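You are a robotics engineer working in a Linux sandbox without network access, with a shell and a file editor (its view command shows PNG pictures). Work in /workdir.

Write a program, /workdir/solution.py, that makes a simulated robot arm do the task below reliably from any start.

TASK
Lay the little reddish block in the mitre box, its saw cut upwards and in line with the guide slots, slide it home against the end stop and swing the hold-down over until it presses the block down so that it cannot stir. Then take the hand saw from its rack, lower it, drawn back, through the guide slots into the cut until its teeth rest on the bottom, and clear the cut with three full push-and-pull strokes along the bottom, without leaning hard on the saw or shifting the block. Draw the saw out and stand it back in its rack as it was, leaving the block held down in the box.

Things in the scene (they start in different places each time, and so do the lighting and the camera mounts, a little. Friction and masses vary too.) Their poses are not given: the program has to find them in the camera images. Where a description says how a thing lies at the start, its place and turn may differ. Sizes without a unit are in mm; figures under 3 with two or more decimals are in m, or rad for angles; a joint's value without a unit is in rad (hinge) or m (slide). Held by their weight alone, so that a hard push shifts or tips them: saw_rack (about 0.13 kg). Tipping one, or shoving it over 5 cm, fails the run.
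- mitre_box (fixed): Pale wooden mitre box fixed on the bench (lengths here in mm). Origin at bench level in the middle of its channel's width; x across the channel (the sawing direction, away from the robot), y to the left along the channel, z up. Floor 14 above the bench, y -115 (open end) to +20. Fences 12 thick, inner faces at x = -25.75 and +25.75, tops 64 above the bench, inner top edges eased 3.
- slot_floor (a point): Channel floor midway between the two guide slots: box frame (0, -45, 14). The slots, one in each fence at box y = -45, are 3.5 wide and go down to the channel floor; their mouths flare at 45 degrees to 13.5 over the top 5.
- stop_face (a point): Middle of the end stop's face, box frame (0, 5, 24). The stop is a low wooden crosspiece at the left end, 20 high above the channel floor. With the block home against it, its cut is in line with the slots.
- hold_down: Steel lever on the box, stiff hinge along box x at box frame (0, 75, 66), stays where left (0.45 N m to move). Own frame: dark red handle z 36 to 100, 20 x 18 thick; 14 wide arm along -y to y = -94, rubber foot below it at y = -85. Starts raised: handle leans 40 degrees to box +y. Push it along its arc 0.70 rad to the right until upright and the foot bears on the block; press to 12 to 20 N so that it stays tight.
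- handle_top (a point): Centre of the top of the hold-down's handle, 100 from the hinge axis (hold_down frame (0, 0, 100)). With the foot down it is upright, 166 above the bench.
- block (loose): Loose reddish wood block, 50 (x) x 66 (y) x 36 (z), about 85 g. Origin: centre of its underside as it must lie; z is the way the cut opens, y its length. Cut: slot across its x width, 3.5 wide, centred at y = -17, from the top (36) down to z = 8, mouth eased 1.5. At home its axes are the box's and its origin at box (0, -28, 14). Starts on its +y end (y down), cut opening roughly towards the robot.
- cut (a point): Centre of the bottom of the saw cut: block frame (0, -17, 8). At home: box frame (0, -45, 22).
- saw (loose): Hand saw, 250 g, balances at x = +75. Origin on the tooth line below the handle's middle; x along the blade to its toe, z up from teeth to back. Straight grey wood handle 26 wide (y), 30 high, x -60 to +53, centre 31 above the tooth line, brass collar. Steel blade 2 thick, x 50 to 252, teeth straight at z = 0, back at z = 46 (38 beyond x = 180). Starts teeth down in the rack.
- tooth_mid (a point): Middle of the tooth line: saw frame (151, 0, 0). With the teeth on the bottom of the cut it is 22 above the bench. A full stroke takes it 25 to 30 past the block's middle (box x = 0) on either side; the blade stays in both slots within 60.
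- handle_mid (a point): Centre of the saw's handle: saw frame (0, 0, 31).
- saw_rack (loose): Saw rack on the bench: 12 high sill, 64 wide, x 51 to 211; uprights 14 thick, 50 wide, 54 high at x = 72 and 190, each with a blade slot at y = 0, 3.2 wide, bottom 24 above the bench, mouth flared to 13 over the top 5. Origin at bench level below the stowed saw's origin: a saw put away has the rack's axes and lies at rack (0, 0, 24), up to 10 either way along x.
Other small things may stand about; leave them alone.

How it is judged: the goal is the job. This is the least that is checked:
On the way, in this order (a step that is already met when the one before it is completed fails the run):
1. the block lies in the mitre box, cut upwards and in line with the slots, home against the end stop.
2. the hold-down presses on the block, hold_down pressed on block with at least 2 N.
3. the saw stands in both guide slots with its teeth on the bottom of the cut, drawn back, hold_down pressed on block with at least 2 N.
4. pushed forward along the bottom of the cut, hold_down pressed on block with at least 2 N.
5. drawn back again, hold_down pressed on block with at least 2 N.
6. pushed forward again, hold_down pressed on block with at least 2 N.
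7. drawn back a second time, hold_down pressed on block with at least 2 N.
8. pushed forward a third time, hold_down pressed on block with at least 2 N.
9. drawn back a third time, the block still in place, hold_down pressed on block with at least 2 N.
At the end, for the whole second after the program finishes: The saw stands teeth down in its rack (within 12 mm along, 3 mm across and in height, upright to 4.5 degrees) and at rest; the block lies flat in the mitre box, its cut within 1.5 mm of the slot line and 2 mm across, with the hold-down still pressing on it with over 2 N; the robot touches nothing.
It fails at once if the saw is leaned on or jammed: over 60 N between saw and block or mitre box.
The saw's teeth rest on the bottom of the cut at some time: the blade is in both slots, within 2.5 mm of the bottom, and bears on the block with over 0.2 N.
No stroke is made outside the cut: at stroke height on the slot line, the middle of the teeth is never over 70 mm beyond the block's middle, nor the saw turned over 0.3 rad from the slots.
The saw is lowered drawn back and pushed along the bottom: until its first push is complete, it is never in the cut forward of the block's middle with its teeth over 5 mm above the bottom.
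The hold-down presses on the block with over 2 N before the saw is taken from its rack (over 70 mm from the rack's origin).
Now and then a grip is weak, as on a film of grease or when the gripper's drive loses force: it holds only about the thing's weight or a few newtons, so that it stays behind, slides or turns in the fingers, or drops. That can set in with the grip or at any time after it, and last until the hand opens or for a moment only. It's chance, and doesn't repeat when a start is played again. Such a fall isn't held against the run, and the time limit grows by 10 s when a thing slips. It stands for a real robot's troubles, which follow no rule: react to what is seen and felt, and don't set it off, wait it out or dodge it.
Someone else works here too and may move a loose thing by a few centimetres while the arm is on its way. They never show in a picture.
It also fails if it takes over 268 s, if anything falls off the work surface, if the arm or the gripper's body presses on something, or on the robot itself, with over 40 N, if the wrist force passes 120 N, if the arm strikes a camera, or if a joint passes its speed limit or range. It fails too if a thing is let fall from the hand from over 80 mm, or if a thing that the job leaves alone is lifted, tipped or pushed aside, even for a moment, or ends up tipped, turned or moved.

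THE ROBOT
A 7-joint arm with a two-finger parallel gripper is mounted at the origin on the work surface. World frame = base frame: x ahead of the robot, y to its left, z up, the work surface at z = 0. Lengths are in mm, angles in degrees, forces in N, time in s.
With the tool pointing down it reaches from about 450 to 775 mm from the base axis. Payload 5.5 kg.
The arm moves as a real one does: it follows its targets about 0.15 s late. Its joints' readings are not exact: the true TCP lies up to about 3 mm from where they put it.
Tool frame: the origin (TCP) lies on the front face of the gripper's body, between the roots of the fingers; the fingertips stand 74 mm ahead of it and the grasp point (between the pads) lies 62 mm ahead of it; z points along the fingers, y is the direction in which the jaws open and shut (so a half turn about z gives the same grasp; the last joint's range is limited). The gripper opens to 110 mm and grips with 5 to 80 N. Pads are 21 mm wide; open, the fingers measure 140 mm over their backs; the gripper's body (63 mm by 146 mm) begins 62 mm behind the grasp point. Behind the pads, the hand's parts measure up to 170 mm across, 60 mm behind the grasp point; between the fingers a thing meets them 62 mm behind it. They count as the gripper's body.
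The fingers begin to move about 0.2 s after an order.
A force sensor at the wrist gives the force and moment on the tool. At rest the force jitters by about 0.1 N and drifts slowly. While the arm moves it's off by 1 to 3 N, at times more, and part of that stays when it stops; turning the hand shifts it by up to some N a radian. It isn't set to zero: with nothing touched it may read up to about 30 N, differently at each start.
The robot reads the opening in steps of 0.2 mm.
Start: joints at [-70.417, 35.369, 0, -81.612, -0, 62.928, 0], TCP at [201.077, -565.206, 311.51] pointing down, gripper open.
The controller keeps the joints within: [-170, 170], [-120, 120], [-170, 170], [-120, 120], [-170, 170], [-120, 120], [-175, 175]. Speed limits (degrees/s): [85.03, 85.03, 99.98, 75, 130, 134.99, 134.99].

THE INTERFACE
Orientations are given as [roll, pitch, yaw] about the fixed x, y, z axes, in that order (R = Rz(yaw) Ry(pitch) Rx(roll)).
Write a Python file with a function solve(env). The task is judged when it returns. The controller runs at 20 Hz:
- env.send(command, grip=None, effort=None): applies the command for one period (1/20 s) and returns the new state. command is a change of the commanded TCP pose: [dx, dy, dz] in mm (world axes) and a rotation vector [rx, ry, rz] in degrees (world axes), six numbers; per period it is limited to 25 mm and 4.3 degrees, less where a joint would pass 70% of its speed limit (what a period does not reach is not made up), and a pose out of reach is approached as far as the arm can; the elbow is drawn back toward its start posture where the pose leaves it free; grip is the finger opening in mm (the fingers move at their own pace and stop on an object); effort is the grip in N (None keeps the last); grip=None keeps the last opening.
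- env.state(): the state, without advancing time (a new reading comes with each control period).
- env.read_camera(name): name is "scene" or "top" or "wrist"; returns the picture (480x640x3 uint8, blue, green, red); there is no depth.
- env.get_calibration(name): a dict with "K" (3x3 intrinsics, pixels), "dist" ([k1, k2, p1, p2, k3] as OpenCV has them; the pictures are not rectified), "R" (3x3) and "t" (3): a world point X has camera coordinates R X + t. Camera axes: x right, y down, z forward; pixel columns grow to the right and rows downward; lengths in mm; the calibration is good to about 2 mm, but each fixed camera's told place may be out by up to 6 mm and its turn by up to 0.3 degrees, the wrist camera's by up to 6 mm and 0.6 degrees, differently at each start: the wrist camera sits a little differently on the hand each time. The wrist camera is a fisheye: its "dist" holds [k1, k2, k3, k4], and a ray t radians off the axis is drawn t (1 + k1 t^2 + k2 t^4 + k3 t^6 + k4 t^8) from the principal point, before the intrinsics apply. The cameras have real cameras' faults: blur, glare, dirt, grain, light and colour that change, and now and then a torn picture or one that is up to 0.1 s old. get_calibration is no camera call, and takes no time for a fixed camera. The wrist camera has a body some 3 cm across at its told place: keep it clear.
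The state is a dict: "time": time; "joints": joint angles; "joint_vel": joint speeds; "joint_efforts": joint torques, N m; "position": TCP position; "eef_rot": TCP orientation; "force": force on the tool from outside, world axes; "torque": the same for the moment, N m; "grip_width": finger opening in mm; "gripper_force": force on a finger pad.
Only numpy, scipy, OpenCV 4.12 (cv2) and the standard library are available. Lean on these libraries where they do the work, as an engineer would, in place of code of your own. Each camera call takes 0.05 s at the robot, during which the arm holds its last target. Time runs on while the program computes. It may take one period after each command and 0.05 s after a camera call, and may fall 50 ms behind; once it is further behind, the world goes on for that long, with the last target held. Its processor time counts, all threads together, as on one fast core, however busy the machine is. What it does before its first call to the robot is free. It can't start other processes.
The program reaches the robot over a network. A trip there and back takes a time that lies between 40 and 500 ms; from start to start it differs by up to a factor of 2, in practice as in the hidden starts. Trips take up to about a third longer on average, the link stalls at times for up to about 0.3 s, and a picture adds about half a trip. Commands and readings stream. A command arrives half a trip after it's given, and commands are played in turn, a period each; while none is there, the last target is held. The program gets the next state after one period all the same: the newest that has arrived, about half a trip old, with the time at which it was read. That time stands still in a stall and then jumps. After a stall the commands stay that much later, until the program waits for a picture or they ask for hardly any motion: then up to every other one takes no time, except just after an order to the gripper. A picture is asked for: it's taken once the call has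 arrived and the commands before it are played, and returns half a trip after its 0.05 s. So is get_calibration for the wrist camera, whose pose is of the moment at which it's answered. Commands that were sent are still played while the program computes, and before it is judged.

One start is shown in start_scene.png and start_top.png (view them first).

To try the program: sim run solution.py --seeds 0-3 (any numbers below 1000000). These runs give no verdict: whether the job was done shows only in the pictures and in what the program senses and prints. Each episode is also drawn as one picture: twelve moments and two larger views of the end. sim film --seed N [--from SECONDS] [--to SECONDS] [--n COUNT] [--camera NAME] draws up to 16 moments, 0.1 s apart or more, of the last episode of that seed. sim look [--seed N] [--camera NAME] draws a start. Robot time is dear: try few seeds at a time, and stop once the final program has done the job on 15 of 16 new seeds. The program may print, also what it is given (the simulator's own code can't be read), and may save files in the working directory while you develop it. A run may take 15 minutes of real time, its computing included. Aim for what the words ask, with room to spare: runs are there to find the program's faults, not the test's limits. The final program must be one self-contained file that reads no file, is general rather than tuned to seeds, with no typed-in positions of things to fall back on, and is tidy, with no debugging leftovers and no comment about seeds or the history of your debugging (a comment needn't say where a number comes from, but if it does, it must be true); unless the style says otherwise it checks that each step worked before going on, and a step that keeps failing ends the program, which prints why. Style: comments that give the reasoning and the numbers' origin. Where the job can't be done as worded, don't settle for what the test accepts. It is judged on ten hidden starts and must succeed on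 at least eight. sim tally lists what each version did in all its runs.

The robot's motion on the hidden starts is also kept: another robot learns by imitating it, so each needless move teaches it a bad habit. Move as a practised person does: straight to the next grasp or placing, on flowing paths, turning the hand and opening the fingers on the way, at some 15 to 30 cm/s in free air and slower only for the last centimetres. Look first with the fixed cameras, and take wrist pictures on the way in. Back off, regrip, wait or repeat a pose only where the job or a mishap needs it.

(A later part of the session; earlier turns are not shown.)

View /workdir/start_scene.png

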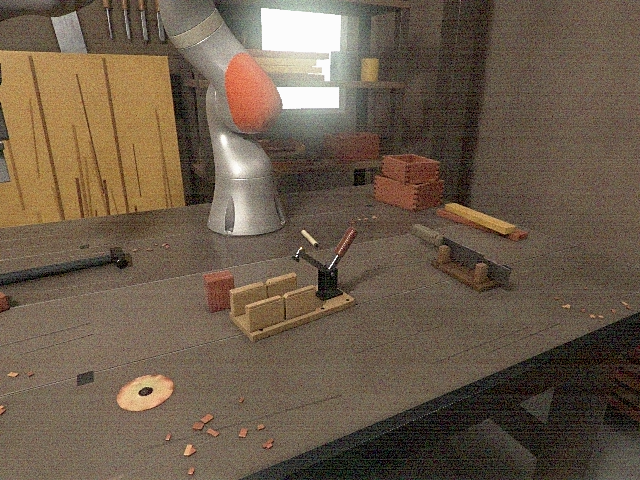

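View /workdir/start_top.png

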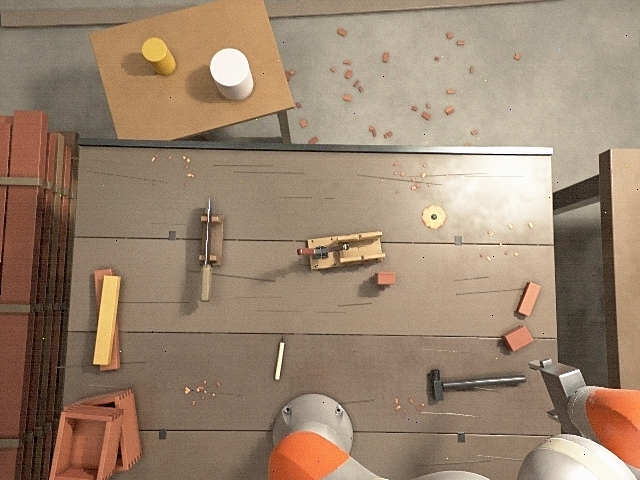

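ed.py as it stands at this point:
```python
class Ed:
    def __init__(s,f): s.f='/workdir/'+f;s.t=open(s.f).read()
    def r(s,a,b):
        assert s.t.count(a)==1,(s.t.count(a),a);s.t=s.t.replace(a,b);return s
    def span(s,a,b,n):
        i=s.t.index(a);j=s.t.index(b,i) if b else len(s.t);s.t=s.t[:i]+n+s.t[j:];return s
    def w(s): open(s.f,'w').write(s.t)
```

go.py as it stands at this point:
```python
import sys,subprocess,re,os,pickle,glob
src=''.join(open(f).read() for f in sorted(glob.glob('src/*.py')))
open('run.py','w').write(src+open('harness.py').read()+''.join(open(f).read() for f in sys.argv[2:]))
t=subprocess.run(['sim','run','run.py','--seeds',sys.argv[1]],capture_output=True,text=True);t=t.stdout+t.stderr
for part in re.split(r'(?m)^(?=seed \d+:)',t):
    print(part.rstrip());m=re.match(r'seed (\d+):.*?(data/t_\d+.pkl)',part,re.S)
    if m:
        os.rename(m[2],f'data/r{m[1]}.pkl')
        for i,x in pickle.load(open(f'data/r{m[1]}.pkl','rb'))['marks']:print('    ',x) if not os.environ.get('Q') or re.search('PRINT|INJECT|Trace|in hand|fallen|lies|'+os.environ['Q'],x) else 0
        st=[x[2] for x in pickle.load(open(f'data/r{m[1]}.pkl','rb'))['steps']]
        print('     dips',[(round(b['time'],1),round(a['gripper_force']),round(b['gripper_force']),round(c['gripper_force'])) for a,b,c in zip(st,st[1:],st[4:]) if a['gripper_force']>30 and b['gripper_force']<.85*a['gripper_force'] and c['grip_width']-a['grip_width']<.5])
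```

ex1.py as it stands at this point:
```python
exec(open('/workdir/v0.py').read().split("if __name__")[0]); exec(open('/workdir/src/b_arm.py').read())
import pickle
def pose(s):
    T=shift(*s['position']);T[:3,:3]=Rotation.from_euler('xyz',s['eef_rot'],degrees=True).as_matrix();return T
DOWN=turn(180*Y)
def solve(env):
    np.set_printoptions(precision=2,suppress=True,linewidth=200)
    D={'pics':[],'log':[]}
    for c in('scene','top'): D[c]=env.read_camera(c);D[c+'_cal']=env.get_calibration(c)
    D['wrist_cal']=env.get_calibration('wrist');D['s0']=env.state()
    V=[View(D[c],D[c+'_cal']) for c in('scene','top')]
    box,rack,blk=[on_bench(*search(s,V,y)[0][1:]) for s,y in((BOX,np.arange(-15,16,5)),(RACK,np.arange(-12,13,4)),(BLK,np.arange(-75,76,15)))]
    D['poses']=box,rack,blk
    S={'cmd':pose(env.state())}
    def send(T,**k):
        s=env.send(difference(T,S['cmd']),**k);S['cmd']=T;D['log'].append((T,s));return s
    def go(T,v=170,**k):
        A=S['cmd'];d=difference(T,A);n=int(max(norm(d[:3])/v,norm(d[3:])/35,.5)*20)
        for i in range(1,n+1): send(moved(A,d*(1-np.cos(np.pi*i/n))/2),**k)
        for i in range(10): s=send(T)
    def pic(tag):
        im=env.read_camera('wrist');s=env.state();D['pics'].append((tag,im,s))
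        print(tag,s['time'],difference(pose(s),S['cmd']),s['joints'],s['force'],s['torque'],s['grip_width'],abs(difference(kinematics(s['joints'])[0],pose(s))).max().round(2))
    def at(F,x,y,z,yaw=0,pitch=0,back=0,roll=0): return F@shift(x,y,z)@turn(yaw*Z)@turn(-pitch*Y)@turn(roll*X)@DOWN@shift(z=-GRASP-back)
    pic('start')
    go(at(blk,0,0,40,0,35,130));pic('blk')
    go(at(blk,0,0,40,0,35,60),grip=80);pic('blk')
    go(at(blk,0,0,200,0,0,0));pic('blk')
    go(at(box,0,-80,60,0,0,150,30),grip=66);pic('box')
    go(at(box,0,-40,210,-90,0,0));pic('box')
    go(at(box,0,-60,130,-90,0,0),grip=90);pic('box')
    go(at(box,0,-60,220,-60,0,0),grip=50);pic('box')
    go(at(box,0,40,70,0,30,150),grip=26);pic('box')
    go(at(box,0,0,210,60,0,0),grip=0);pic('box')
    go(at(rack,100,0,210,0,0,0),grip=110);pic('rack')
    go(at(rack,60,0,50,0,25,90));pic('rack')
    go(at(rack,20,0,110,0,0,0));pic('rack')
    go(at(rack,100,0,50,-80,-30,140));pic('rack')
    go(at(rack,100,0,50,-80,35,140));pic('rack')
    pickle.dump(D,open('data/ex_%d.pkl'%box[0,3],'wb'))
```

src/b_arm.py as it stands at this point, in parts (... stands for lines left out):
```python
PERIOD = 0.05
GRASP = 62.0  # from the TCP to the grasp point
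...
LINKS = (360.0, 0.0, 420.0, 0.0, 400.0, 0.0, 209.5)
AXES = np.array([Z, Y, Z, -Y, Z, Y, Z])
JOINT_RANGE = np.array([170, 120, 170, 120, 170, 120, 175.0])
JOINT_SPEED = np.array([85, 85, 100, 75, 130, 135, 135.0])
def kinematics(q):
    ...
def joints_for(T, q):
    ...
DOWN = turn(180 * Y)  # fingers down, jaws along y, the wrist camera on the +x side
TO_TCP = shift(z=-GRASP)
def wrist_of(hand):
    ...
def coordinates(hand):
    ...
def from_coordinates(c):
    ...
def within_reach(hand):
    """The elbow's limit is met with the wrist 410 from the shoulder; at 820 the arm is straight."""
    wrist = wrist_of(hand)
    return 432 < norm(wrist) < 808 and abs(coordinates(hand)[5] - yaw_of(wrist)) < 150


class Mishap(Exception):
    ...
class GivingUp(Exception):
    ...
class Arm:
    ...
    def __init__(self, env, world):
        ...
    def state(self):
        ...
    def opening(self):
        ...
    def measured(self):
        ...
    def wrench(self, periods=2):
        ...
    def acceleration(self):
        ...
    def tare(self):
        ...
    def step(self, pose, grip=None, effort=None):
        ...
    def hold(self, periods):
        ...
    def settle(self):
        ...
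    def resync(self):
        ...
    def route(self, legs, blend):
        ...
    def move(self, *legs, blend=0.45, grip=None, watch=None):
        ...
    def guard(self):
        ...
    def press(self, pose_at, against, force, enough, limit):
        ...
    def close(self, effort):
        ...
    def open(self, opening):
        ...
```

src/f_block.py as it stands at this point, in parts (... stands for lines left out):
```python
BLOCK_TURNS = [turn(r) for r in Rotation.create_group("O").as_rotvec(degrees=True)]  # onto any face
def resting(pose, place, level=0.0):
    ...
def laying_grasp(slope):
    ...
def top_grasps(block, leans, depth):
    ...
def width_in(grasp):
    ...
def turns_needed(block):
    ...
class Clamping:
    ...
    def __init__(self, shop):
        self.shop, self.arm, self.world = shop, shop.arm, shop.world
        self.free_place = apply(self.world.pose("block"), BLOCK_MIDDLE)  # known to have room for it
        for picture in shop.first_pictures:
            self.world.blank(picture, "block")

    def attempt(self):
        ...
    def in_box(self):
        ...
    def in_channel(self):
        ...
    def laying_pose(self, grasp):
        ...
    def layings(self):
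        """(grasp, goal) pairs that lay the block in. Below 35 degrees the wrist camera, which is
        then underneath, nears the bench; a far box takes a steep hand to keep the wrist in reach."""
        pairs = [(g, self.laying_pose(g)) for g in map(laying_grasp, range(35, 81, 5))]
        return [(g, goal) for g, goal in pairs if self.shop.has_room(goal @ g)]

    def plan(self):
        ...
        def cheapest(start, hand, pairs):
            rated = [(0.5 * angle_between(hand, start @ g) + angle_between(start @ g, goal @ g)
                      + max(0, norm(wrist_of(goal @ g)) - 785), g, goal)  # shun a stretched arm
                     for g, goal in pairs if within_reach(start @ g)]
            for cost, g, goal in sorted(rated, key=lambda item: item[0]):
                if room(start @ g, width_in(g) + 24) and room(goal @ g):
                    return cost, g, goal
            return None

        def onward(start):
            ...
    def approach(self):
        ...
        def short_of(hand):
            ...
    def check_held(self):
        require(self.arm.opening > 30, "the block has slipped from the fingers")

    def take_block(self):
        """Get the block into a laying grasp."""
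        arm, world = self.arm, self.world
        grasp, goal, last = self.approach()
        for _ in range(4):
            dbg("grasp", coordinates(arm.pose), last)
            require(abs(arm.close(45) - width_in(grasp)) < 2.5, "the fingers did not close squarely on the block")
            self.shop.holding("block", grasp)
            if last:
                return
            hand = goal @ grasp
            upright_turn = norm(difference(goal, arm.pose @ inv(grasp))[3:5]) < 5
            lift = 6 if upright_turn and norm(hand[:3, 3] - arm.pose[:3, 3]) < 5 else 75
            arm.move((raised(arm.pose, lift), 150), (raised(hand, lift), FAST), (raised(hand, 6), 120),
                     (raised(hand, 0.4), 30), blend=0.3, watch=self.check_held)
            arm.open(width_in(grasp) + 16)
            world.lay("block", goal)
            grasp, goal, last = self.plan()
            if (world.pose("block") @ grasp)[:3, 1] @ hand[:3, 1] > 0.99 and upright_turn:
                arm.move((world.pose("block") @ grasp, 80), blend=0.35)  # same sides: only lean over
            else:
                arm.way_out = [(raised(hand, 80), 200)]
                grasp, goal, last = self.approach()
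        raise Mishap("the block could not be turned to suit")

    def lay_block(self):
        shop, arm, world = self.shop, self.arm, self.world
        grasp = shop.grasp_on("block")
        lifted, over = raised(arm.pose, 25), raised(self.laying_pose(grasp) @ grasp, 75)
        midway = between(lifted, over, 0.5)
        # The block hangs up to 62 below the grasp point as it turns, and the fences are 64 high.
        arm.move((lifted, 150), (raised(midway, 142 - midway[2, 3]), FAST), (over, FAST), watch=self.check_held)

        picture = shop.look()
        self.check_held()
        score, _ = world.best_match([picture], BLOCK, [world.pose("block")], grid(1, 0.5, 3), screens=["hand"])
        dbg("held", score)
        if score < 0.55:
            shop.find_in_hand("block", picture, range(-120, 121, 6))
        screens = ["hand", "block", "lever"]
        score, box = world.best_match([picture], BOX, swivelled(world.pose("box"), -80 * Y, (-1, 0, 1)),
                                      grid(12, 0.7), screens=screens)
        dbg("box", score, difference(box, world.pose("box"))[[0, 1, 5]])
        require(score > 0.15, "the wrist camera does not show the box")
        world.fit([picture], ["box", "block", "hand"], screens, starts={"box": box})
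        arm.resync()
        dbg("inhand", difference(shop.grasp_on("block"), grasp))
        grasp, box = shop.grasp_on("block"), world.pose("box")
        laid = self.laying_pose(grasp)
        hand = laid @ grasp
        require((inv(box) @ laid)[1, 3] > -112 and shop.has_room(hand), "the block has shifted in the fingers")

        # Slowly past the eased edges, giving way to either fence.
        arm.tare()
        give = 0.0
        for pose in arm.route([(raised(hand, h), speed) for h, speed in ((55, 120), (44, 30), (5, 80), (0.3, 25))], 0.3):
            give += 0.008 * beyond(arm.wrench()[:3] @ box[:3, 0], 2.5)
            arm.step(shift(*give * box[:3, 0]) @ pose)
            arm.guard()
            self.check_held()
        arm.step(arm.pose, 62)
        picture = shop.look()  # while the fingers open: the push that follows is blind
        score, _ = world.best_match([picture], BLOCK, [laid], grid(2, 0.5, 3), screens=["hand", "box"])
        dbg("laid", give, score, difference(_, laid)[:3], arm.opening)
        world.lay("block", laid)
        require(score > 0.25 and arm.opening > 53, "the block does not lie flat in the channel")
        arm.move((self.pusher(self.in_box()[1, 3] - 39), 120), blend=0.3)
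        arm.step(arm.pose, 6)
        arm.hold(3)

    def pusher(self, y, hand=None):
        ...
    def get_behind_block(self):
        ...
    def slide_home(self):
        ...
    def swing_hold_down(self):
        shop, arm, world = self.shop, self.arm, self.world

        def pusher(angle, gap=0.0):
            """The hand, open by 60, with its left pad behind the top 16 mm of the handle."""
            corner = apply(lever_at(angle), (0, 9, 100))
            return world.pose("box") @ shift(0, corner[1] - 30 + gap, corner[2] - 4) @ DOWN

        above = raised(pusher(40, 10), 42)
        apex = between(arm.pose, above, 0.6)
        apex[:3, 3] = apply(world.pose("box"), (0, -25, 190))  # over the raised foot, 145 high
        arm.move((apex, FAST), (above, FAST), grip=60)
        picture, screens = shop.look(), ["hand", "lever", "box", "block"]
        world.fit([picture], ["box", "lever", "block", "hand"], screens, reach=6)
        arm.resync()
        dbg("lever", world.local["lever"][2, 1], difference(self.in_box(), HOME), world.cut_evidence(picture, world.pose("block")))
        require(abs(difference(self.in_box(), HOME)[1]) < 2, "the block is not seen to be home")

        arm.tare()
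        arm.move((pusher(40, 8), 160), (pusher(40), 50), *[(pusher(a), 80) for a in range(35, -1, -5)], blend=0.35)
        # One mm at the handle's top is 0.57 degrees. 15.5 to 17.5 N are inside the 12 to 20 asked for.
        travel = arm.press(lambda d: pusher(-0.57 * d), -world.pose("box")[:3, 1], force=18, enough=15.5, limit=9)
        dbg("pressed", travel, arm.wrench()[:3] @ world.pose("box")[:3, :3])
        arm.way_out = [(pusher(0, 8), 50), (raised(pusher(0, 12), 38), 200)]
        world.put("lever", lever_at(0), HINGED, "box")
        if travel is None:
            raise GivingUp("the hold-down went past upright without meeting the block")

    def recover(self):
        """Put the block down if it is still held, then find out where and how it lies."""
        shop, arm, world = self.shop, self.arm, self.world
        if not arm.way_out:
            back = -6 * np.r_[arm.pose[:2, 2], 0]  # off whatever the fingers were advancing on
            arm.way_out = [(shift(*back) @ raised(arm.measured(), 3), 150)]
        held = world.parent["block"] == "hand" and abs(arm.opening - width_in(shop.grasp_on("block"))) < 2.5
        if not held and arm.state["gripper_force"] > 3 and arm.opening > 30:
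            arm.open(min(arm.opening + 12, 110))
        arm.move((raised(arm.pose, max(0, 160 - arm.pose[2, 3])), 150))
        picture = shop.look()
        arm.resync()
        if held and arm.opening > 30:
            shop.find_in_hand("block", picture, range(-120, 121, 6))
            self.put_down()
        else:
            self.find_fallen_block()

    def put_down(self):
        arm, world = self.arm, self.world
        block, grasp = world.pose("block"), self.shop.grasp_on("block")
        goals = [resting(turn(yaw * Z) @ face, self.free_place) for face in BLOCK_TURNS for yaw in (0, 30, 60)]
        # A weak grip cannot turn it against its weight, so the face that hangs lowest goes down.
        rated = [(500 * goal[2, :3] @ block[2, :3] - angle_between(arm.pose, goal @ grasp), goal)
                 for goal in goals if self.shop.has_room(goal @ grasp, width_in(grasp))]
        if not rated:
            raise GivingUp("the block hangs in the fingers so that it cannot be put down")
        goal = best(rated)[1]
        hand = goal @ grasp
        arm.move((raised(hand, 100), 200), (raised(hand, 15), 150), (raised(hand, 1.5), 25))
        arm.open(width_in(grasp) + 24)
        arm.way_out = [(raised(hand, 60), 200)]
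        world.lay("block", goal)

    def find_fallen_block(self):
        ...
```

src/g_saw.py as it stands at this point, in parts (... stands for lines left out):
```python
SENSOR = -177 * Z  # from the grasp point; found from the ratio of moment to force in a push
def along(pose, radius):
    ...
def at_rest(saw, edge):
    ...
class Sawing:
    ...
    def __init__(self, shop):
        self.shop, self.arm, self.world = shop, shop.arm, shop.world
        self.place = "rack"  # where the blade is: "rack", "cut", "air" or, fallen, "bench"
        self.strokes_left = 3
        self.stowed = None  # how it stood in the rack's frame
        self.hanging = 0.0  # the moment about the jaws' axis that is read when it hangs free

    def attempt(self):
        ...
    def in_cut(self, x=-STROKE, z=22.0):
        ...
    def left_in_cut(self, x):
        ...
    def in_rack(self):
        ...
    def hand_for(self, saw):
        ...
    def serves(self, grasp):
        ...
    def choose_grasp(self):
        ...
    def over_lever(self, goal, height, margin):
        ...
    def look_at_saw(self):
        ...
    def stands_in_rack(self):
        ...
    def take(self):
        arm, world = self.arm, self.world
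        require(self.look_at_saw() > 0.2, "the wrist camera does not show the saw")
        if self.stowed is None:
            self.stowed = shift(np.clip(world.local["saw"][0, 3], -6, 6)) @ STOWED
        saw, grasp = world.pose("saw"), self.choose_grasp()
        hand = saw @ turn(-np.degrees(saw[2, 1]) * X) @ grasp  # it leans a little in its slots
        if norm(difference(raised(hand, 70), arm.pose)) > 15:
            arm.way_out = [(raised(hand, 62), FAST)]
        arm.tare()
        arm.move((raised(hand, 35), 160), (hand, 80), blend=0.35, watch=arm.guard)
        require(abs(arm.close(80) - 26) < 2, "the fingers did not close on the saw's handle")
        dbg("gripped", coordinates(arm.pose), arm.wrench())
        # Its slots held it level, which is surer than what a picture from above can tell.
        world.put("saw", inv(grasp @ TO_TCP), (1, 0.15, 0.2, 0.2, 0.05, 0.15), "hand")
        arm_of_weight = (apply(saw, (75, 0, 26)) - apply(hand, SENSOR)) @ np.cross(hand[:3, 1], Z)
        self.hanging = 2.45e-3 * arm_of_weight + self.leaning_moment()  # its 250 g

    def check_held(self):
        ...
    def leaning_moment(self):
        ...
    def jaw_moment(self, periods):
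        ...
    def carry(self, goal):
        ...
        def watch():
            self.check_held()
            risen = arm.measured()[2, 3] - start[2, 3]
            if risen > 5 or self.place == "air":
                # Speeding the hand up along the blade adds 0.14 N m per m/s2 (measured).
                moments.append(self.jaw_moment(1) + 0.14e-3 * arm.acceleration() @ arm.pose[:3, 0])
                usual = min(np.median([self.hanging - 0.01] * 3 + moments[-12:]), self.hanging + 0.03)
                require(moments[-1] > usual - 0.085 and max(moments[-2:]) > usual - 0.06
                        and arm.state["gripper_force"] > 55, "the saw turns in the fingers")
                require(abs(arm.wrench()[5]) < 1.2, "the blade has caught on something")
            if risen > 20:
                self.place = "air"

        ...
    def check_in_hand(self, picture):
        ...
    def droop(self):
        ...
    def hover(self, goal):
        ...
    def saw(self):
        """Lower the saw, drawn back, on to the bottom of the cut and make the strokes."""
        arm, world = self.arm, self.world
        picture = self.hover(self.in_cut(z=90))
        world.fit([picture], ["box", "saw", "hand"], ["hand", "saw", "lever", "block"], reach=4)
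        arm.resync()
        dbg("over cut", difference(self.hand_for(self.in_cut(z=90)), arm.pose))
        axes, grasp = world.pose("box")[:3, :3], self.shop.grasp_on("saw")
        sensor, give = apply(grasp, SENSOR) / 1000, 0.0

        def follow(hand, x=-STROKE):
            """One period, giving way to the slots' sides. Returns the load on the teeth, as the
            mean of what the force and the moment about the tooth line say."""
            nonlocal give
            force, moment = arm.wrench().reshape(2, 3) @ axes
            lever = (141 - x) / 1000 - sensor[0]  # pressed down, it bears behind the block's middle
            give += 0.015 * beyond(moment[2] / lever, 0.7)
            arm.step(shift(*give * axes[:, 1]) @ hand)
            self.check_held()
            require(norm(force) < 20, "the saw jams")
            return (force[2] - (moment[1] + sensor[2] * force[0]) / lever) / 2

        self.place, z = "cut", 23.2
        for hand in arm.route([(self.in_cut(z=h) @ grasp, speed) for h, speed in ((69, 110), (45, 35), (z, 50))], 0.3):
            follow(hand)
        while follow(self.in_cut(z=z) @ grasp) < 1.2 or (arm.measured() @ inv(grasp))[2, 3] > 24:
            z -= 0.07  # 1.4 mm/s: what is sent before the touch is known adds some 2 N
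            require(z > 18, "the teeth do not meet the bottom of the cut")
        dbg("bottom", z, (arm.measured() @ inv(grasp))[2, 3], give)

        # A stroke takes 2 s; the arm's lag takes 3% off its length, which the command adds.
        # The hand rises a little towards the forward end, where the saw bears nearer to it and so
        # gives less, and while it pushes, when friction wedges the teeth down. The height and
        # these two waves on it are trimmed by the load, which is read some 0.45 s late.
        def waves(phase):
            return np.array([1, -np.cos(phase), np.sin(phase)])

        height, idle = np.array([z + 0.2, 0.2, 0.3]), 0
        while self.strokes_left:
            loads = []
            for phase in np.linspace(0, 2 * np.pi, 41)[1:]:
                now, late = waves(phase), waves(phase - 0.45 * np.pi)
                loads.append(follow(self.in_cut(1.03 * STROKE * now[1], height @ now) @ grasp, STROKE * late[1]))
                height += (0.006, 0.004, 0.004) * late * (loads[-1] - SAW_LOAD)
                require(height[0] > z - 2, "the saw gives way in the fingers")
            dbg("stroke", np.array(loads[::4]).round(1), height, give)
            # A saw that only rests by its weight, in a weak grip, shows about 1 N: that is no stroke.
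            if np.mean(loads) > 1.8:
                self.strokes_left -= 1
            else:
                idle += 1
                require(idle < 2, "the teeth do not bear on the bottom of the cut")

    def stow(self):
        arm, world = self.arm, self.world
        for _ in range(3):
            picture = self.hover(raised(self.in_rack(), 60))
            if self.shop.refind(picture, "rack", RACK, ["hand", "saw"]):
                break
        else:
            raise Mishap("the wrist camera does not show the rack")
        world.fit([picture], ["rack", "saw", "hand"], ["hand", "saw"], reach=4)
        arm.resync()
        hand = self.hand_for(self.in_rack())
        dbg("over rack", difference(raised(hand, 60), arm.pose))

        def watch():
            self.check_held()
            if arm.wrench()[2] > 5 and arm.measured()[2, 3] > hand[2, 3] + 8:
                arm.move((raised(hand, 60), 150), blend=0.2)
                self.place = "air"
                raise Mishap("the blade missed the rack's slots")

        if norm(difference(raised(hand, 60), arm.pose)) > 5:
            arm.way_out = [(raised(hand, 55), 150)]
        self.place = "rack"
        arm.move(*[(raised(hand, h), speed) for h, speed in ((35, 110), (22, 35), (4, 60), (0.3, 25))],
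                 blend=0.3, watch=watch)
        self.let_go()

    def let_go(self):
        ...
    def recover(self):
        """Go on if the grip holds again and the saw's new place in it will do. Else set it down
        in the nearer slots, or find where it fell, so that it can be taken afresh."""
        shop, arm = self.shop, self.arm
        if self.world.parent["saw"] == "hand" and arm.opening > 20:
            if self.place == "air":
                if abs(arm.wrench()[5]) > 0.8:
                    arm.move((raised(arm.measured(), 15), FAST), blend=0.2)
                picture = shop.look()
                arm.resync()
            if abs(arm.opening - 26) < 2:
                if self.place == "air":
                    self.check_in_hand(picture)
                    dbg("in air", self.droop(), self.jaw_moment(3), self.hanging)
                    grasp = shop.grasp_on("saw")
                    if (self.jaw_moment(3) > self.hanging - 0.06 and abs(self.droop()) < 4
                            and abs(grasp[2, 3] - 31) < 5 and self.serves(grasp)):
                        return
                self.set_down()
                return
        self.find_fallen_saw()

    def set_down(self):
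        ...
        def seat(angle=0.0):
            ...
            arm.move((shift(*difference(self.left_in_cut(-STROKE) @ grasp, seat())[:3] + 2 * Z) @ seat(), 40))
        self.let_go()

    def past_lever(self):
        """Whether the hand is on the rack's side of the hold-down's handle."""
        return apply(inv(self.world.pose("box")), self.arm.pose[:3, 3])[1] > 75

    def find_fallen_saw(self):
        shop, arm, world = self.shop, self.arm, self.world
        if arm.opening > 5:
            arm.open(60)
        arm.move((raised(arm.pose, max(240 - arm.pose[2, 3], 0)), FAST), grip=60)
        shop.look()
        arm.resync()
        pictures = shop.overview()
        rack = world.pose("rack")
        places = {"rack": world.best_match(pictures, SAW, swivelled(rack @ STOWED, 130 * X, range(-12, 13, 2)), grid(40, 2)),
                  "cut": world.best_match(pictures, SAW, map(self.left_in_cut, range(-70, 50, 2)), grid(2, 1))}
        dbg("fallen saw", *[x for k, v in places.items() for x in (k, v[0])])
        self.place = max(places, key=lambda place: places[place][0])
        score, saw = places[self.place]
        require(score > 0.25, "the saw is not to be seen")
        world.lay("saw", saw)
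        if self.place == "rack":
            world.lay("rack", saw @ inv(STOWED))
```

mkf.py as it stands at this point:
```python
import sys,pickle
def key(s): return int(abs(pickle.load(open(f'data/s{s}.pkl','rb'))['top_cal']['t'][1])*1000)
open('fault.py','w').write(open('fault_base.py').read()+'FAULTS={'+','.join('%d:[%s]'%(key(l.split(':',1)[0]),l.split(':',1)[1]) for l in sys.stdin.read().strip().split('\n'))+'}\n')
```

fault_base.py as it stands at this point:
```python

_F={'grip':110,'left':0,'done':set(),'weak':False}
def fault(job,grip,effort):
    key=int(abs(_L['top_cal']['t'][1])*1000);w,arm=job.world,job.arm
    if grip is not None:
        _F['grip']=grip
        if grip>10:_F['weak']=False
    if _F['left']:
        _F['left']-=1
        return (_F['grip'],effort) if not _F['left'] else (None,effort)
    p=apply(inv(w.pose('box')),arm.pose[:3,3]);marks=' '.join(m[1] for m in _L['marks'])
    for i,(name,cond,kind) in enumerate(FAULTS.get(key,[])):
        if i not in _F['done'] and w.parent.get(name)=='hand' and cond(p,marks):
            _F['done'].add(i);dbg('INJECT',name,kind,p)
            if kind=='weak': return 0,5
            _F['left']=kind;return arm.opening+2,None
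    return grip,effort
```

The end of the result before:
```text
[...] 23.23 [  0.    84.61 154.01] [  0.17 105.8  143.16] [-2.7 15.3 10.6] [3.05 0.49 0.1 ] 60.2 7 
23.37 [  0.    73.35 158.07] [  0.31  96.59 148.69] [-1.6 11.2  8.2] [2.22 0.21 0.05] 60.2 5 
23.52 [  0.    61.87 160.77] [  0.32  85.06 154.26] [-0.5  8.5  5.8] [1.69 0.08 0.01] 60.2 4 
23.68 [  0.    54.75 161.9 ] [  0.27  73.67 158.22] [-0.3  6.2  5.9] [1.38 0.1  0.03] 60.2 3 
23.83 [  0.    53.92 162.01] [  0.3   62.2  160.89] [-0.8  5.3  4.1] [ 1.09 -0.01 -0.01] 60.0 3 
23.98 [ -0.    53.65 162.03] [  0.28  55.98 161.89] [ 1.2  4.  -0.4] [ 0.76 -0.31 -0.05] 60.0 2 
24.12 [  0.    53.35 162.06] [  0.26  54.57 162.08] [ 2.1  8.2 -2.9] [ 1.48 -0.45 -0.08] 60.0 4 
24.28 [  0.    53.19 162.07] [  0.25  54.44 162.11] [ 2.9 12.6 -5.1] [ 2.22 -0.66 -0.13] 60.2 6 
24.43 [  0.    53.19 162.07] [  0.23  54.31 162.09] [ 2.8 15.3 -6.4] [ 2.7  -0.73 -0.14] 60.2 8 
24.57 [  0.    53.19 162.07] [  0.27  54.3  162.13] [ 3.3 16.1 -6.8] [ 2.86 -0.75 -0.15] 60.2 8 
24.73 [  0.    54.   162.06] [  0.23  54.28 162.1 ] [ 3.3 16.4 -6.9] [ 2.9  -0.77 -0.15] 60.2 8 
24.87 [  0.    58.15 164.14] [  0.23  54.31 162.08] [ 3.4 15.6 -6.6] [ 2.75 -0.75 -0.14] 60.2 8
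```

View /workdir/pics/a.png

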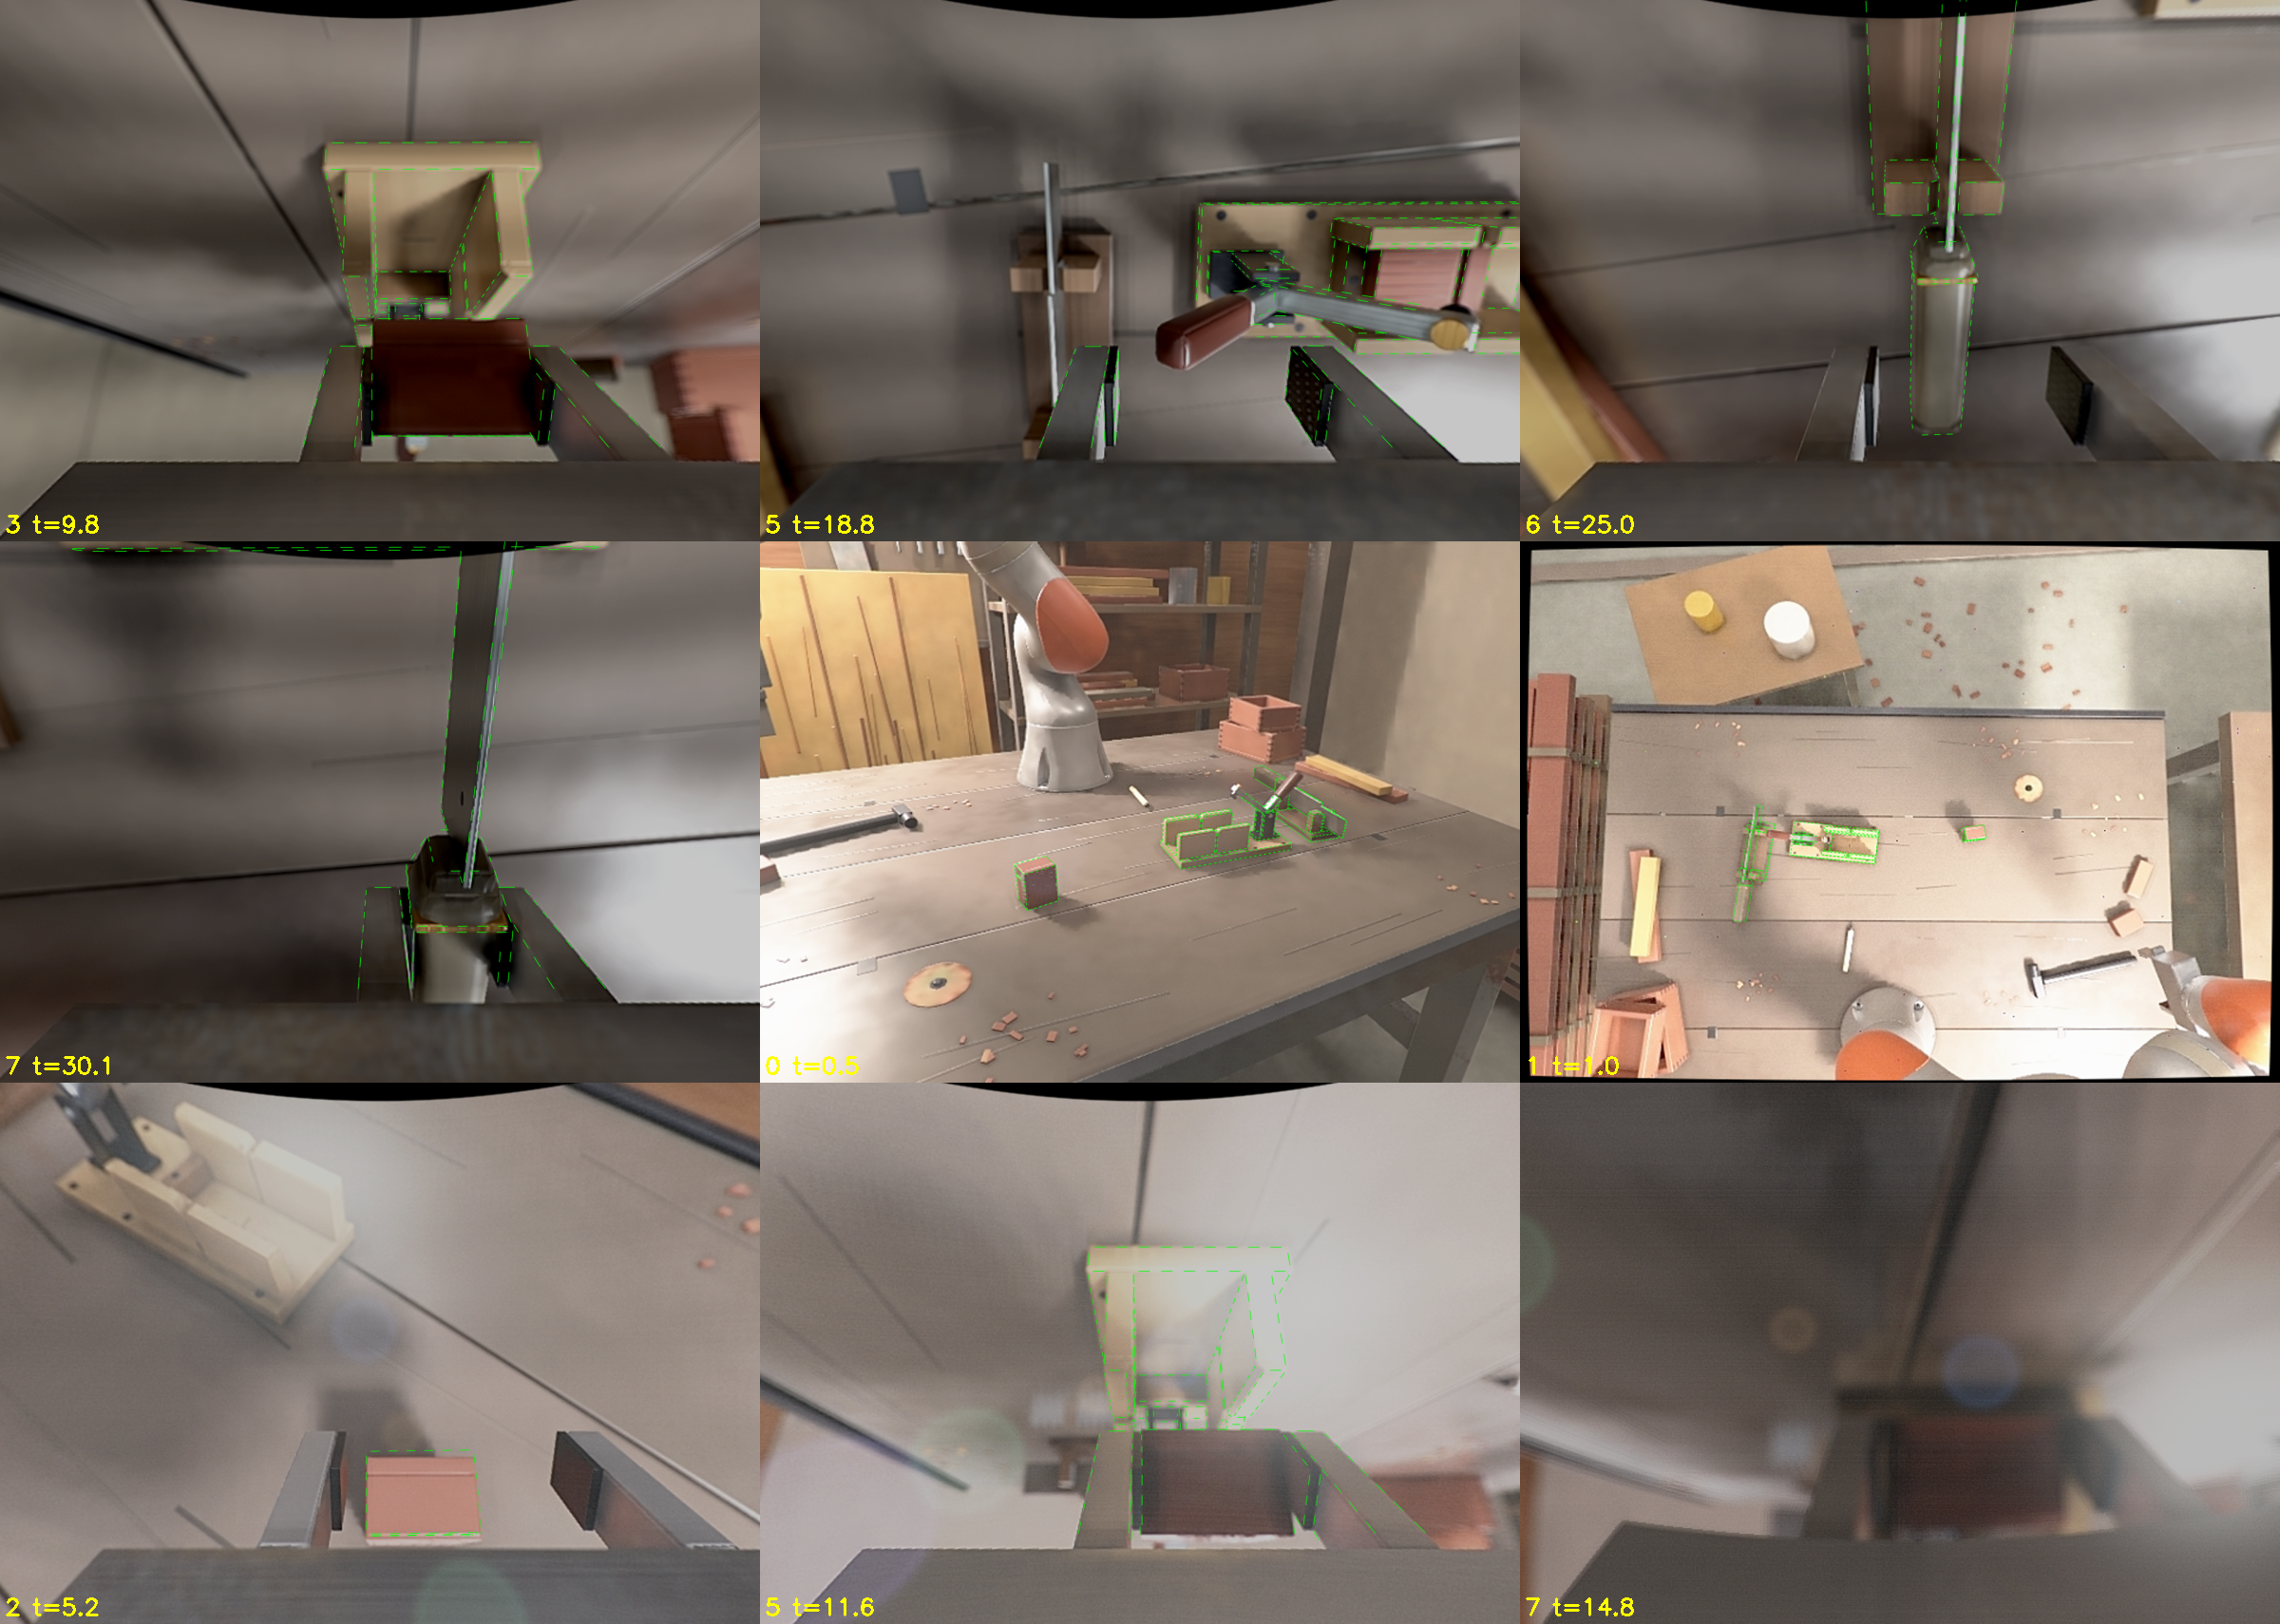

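```bash
cd /workdir; python3 - <<'E'
from ed import Ed
Ed('src/b_arm.py').r("432 < norm","426 < norm").w()
e=Ed('src/f_block.py')
e.r('''        return [(g, goal) for g, goal in pairs if self.shop.has_room(goal @ g)]
''','''        pairs = [(g, goal) for g, goal in pairs if self.shop.has_room(goal @ g)]
        # Beyond 60 degrees the wrist is low over the bench when it takes the standing block.
        return [(g, goal) for g, goal in pairs if g[1, 2] > 0.49] or pairs[:1]
''')
e.r('''            rated = [(0.5 * angle_between(hand, start @ g) + angle_between(start @ g, goal @ g)
                      + max(0, norm(wrist_of(goal @ g)) - 785), g, goal)  # shun a stretched arm
''','''            """The cost is the hand's turning, with more for a steep lean or a stretched arm."""
            rated = [(0.5 * angle_between(hand, start @ g) + angle_between(start @ g, goal @ g)
                      + norm(coordinates(start @ g)[3:5]) / 2 + max(0, norm(wrist_of(goal @ g)) - 790), g, goal)
''')
e.r('''        for picture in shop.first_pictures:''','''        self.taken_at = None  # the hand's pose at the last grip
        for picture in shop.first_pictures:''')
e.r('''            self.shop.holding("block", grasp)
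''','''            self.shop.holding("block", grasp)
            self.taken_at = arm.pose
''')
e.r('''        require(self.arm.opening > 30, "the block has slipped from the fingers")
''','''        require(self.arm.opening > 30, "the block has slipped from the fingers")

    def just_lifted(self):
        return norm(difference(self.arm.pose, self.taken_at)) < 50

    def check_grip(self):
        """A grip that is weak from the start is renewed. Later the box is the nearer place to go."""
        self.check_held()
        require(max(s["gripper_force"] for s in self.arm.states[-2:]) > 20 or not self.just_lifted(),
                "the grip on the block is weak")
''')
e.r("(over, FAST), watch=self.check_held)","(over, FAST), watch=self.check_grip)")
e.r('''score, _ = world.best_match([picture], BLOCK, [world.pose("block")], grid(1, 0.5, 3), screens=["hand"])''','''score, _ = world.best_match([picture], BLOCK, [world.pose("block")], grid(2, 0.5, 3), screens=["hand"])''')
e.r('''dbg("laid", give, score, difference(_, laid)[:3], arm.opening)''','''dbg("laid", give, score, world.redness(picture, laid))''')
e.r("require(score > 0.25 and arm.opening > 53, ","require(score + world.redness(picture, laid) > 0.7 and arm.opening > 53,\n                ")
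e.r("15.5 to 17.5 N are inside the 12 to 20 asked for.","The push ends at 15 to 18 N, of the 12 to 20 asked for.").r("force=18, enough=15.5","force=19.5, enough=15")
e.span("        if not arm.way_out:\n            back","        if not held and",'''        held = world.parent["block"] == "hand" and abs(arm.opening - width_in(shop.grasp_on("block"))) < 2.5
        if held and self.just_lifted():
            arm.move((raised(self.taken_at, 8), 150), (raised(self.taken_at, 0.5), 40), blend=0.3)
            self.let_go(self.taken_at @ inv(shop.grasp_on("block")))
            return
        if not arm.way_out:
            back = -6 * np.r_[arm.pose[:2, 2], 0]  # off whatever the fingers were advancing on
            arm.way_out = [(shift(*back) @ raised(arm.measured(), 3), 150)]
''')
e.r('''        arm.open(width_in(grasp) + 24)
        arm.way_out = [(raised(hand, 60), 200)]
        world.lay("block", goal)
''','''        self.let_go(goal)

    def let_go(self, block):
        self.arm.open(self.arm.opening + 24)
        self.arm.way_out = [(raised(self.arm.pose, 50), 200)]
        self.world.lay("block", block)
''')
e.w()

e=Ed('src/g_saw.py')
e.span("        def follow(hand","        dbg(\"bottom\"",'''        def follow(hand, x=-STROKE):
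            """One period, giving way to the slots' sides. Returns the upward force on the blade (the
            mean of what the force and the moment about the tooth line say) and the sideways one."""
            nonlocal give
            force, moment = arm.wrench().reshape(2, 3) @ axes
            side = moment[0] / (sensor[2] - 0.025)  # the moment is the steadier reading
            give += 0.009 * beyond(side, 0.4)
            arm.step(shift(*give * axes[:, 1]) @ hand)
            self.check_held()
            require(norm(force) < 25, "the saw jams")
            lever = (141 - x) / 1000 - sensor[0]  # pressed down, it bears behind the block's middle
            return (force[2] - (moment[1] + sensor[2] * force[0]) / lever) / 2, side

        def lower(hand):
            """Returns the load on the teeth: the upward force less what a slot's side may rub."""
            upward, side = follow(hand)
            return upward - 0.7 * abs(beyond(side, 0.4))

        def teeth():
            return (arm.measured() @ inv(grasp))[2, 3]

        self.place, z, above = "cut", 23.2, arm.pose
        for hand in arm.route([(self.in_cut(z=h) @ grasp, speed) for h, speed in ((69, 110), (45, 35), (z, 50))], 0.3):
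            if lower(hand) > 6.5 and arm.wrench(5)[2] > 5 and teeth() > 28:
                self.back_out(above)
        while lower(self.in_cut(z=z) @ grasp) < 1.3 or teeth() > 24:
            z -= 0.07  # 1.4 mm/s: what is sent before the touch is known adds some 2 N
            require(z > 18, "the teeth do not meet the bottom of the cut")
''')
e.r("@ grasp, STROKE * late[1]))","@ grasp, STROKE * late[1])[0])")
e.r('''                arm.move((raised(hand, 60), 150), blend=0.2)
                self.place = "air"
                raise Mishap("the blade missed the rack's slots")
''','''                self.back_out(raised(hand, 60))
''')
e.r('''    def stow(self):''','''    def back_out(self, hand):
        self.arm.move((hand, 150), blend=0.2)
        self.place = "air"
        raise Mishap("the blade is held up on its way into the slots")

    def stow(self):''')
e.r('''            risen = arm''','''            require(arm.state["gripper_force"] > 55, "the grip on the saw is weak")
            risen = arm''')
e.r('''usual - 0.06
                        and arm.state["gripper_force"] > 55, "the saw''','''usual - 0.06,
                        "the saw''')
e.r('"rack", "cut", "air" or, fallen, "bench"','in the "rack", the "cut" or the "air"')
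e.r('require(self.look_at_saw() > 0.2, "the wrist camera does not show the saw")','require(self.look_at_saw() > 0.33, f"the saw is not seen to stand in the {self.place}")')
e.r('''        self.find_fallen_saw()
''','''        if self.place == "air":  # it fell; it can be taken again only if the nearer slots caught it
            self.place = "rack" if self.past_lever() else "cut"
        self.let_go()
''')
e.r("or find where it fell, so that","if it is still held, so that")
e.span("    def find_fallen_saw",None,"").w()
Ed('fault_base.py').r("return 0,5","return 0,7").r("arm.opening+2,","arm.opening+(2 if kind<9 else 8),").w()
E
python3 mkf.py <<'E'
8:('block',lambda p,m:p[2]>100,10),('saw',lambda p,m:p[1]<150,'weak')
4:('block',lambda p,m:p[2]>105 and p[1]>-150,12),('saw',lambda p,m:p[2]>110,'weak')
10:('block',lambda p,m:p[2]>130,10),('saw',lambda p,m:'stroke' in m and p[1]>0,'weak')
12:('block',lambda p,m:True,'weak'),('saw',lambda p,m:'stroke' in m and p[0]>-130,'weak')
E
time Q='view|laid|seen|in air|stroke|bottom|grasp|red' python3 go.py 4,8,10,12 fault.py
```

```text

seed 4: ran (77.38 s, 3.15 s of it while the program computed)
  peaks (forces smoothed over 0.04 s; joint_speed as a share of its limit): {'wrist_N': 18.21, 'joint_speed': 0.57}
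  printed:
    data/t_548342.pkl
     5.1 red 0.97
     6.0 grasp [ 570.08 -245.73   58.    -21.15  -27.88  -37.19] True
     8.5 INJECT block 12 [  -4.19 -146.34  116.85]
     10.3 in hand block 0.43 [-0.   30.09 53.24 84.    0.    0.  ]
     10.3 PRINT clamping the block: the block has slipped from the fingers
     12.7 fallen 0.32 [ 645.18 -209.54   18.  ] [np.float64(0.94), np.float64(0.52)]
     15.4 view 0.74 0.94
     17.4 view 0.87 0.95
     17.4 lies [-3.81  0.49 -1.22 -2.43] [ 0.  0. -1.] [  24.38 -202.55   35.99  169.02   61.89   -0.  ]
     19.8 red 0.94
     20.9 grasp [ 645.79 -210.69   28.02   -0.     -0.    -56.08] False
     24.4 grasp [ 645.79 -210.69   28.01  -19.79  -40.42  -26.08] False
     31.6 red 0.97
     32.5 grasp [ 646.56 -210.96   58.    -31.32   15.62 -116.5 ] True
     38.5 laid 0.0 0.64 0.92
     51.5 saw seen rack 0.78 [ 5.06 -0.19 23.99  0.79 -0.    0.06]
     54.0 INJECT saw weak [-174.07  280.33  117.37]
     54.3 PRINT sawing: the grip on the saw is weak
     55.7 in hand saw 0.73 [-15.31   0.    12.98  -0.    32.1   -0.  ]
     55.7 in air 32.11 0.08 0.13
     64.9 saw seen rack 0.54 [-25.4    0.27  -0.68  -0.3  -15.27   0.07]
     66.9 PRINT sawing: the fingers did not close on the saw's handle
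     69.3 saw seen rack 0.52 [-22.84   0.21  -0.67  -0.37 -15.69   0.13]
     71.5 PRINT sawing: the fingers did not close on the saw's handle
     73.9 saw seen rack 0.52 [16.38 -0.17 24.   -0.28 -0.   -0.46]
     75.9 PRINT sawing: the fingers did not close on the saw's handle
     75.9 PRINT Stopped: sawing failed 4 times.
     dips [(54.3, 80, 7, 7)]
seed 8: ran (69.23 s, 2.13 s of it while the program computed)
  peaks (forces smoothed over 0.04 s; joint_speed as a share of its limit): {'wrist_N': 22.47, 'joint_speed': 0.57}; upsets: ['block was moved 16 mm at 3.0 s']
  printed:
    data/t_536621.pkl
     4.4 red 0.98
     5.5 grasp [ 364.61 -340.16   58.     -0.     -0.    -42.27] False
     9.3 grasp [ 365.25 -337.23   58.    -34.2     7.44 -102.26] True
     10.6 INJECT block 10 [-141.46 -270.9   100.8 ]
     11.8 PRINT clamping the block: the block has slipped from the fingers
     15.7 fallen 0.6 [ 329.54 -252.22   25.  ] [np.float64(0.89), np.float64(0.91)]
     18.2 view 0.8 0.92
     20.3 view 0.82 0.95
     20.3 lies [-3.78 -0.15 -3.52  2.63] [1. 0. 0.] [-205.71 -220.53   24.95  -95.46  -47.66  -95.47]
     23.9 red 0.93
     24.8 grasp [ 329.15 -250.73   42.    -38.17   23.83 -121.97] False
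     31.7 red 0.95
     32.8 grasp [ 328.97 -251.5    28.     25.45  -15.89 -121.97] False
     38.6 red 0.95
     39.5 grasp [ 311.66 -267.79   21.01   20.39  -22.01 -137.18] True
     45.0 laid 0.0 0.76 0.95
     56.8 saw seen rack 0.68 [-4.35 -0.11 23.98  0.94 -0.    0.02]
     60.1 INJECT saw weak [-75.31 145.82 218.05]
     60.5 PRINT sawing: the grip on the saw is weak
     64.3 saw seen cut 0.08 [379.59 -84.95  -2.76   0.42 -13.06   4.82]
     64.3 PRINT sawing: the saw is not seen to stand in the cut
     66.1 saw seen cut 0.08 [379.51 -85.    -2.77   0.39 -13.06   4.8 ]
     66.1 PRINT sawing: the saw is not seen to stand in the cut
     67.8 saw seen cut 0.08 [379.48 -85.02  -2.76   0.43 -13.05   4.8 ]
     67.8 PRINT sawing: the saw is not seen to stand in the cut
     67.8 PRINT Stopped: sawing failed 4 times.
     dips [(6.2, 45, 25, 2), (33.5, 45, 31, 30), (60.5, 80, 7, 7)]
seed 10: ran (82.4 s, 2.38 s of it while the program computed)
  peaks (forces smoothed over 0.04 s; joint_speed as a share of its limit): {'wrist_N': 19.22, 'joint_speed': 0.57}
  printed:
    data/t_516891.pkl
     4.5 red 0.91
     5.5 grasp [ 560.53 -346.61   57.99   18.86  -29.49   32.59] True
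     7.5 INJECT block 10 [ -35.98 -219.28  132.29]
     8.7 PRINT clamping the block: the block has slipped from the fingers
     12.5 fallen 0.7 [ 526.06 -223.99   18.  ] [np.float64(0.94), np.float64(0.91)]
     15.3 view 0.79 0.94
     17.4 view 0.9 0.97
     17.4 lies [-4.21  1.49 -1.64 -1.81] [ 0.  0. -1.] [-110.11 -169.56   36.    135.64  118.33   -0.01]
     19.6 red 0.97
     20.8 grasp [ 524.26 -231.43   28.     -0.     -0.    -13.99] False
     23.9 grasp [ 524.26 -231.43   28.      0.79  -44.99    1.01] False
     32.5 red 0.94
     33.4 grasp [ 521.39 -229.75   58.    -24.26  -25.23  -43.88] True
     39.9 laid 0.0 0.76 0.93
     52.8 saw seen rack 0.78 [-0.62 -0.13 23.98  1.17  0.    0.05]
     60.9 bottom 21.24 21.78 0.0
     62.9 stroke [2.  3.1 3.9 4.1 3.8 3.3 4.  5.5 3.6 3.8] [21.5   0.23  0.32] 0.0
     64.8 stroke [3.4 3.5 3.2 3.7 3.2 3.1 3.6 4.5 3.2 4.2] [21.5   0.24  0.3 ] 0.0
     66.9 stroke [3.3 3.7 3.1 3.6 3.4 2.3 3.5 4.8 2.9 3.2] [21.46  0.24  0.3 ] 0.0
     68.1 INJECT saw weak [-160.06    4.41  193.52]
     68.3 PRINT sawing: the grip on the saw is weak
     69.8 in hand saw 0.38 [-12.04   0.05  42.83  -0.11  50.1   -0.1 ]
     69.8 in air 50.1 -0.2 0.0
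     80.9 saw seen rack 0.57 [ -7.47   0.3    1.67   2.31 -17.1    0.29]
     80.9 PRINT Done: the block is held down, the cut has had three strokes and the saw is in its rack.
     dips [(68.3, 80, 7, 7)]
seed 12: ran (74.1 s, 1.51 s of it while the program computed)
  peaks (forces smoothed over 0.04 s; joint_speed as a share of its limit): {'wrist_N': 18.47, 'joint_speed': 0.57}
  printed:
    data/t_540248.pkl
seed 4 drawn, picture: /workdir/pics/film_50_4.png
seed 8 drawn, picture: /workdir/pics/film_50_8.png
seed 10 drawn, picture: /workdir/pics/film_50_10.png
seed 12 drawn, picture: /workdir/pics/film_50_12.png
4 run
     4.9 red 0.94
     5.8 grasp [ 535.99 -217.52   58.      6.14  -34.46   10.11] True
     6.5 INJECT block weak [  58.07 -364.72   58.03]
     6.9 PRINT clamping the block: the grip on the block is weak
     9.8 red 0.94
     10.7 grasp [ 535.75 -217.25   58.      6.34  -34.42   10.45] True
     16.9 laid 0.0 0.58 0.96
     29.5 saw seen rack 0.63 [ 5.35 -0.09 23.97  1.1  -0.01 -0.07]
     38.6 bottom 19.98 20.54 -0.81
     40.6 stroke [2.  2.8 4.2 4.5 4.6 5.8 7.7 9.7 6.8 5.4] [20.67  0.4   0.35] -0.88
     41.2 INJECT saw weak [-126.45  -45.74   52.07]
     42.6 stroke [4.8 3.4 2.7 2.9 2.5 2.2 1.7 1.9 2.3 3. ] [20.44  0.35  0.3 ] -0.88
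     44.6 stroke [2.3 1.9 0.6 1.  1.4 1.4 2.6 2.6 1.3 1.2] [19.98  0.39  0.29] -0.88
     46.6 stroke [1.7 1.4 0.8 1.6 1.6 1.8 2.2 2.7 0.9 1.7] [19.54  0.41  0.3 ] -0.88
     46.6 PRINT sawing: the teeth do not bear on the bottom of the cut
     50.3 saw seen cut 0.6 [334.4  121.94  -5.97  -0.72 -10.48  -6.47]
     52.7 PRINT sawing: the grip on the saw is weak
     56.7 saw seen cut 0.63 [339.19 120.82  -5.5   -0.66 -10.52  -6.35]
     63.5 bottom 21.45 22.02 -0.68
     65.5 stroke [2.3 3.4 4.3 4.6 3.3 2.  3.8 5.5 3.7 3.8] [21.7   0.2   0.29] -0.82
     72.6 saw seen rack 0.61 [ 5.39 -0.07 23.98  1.21 -0.01 -0.05]
     72.6 PRINT Done: the block is held down, the cut has had three strokes and the saw is in its rack.
     dips [(6.8, 45, 7, 7), (41.5, 80, 7, 7), (52.7, 80, 28, 80)]

real	1m18.366s
user	0m0.529s
sys	0m0.078s
```

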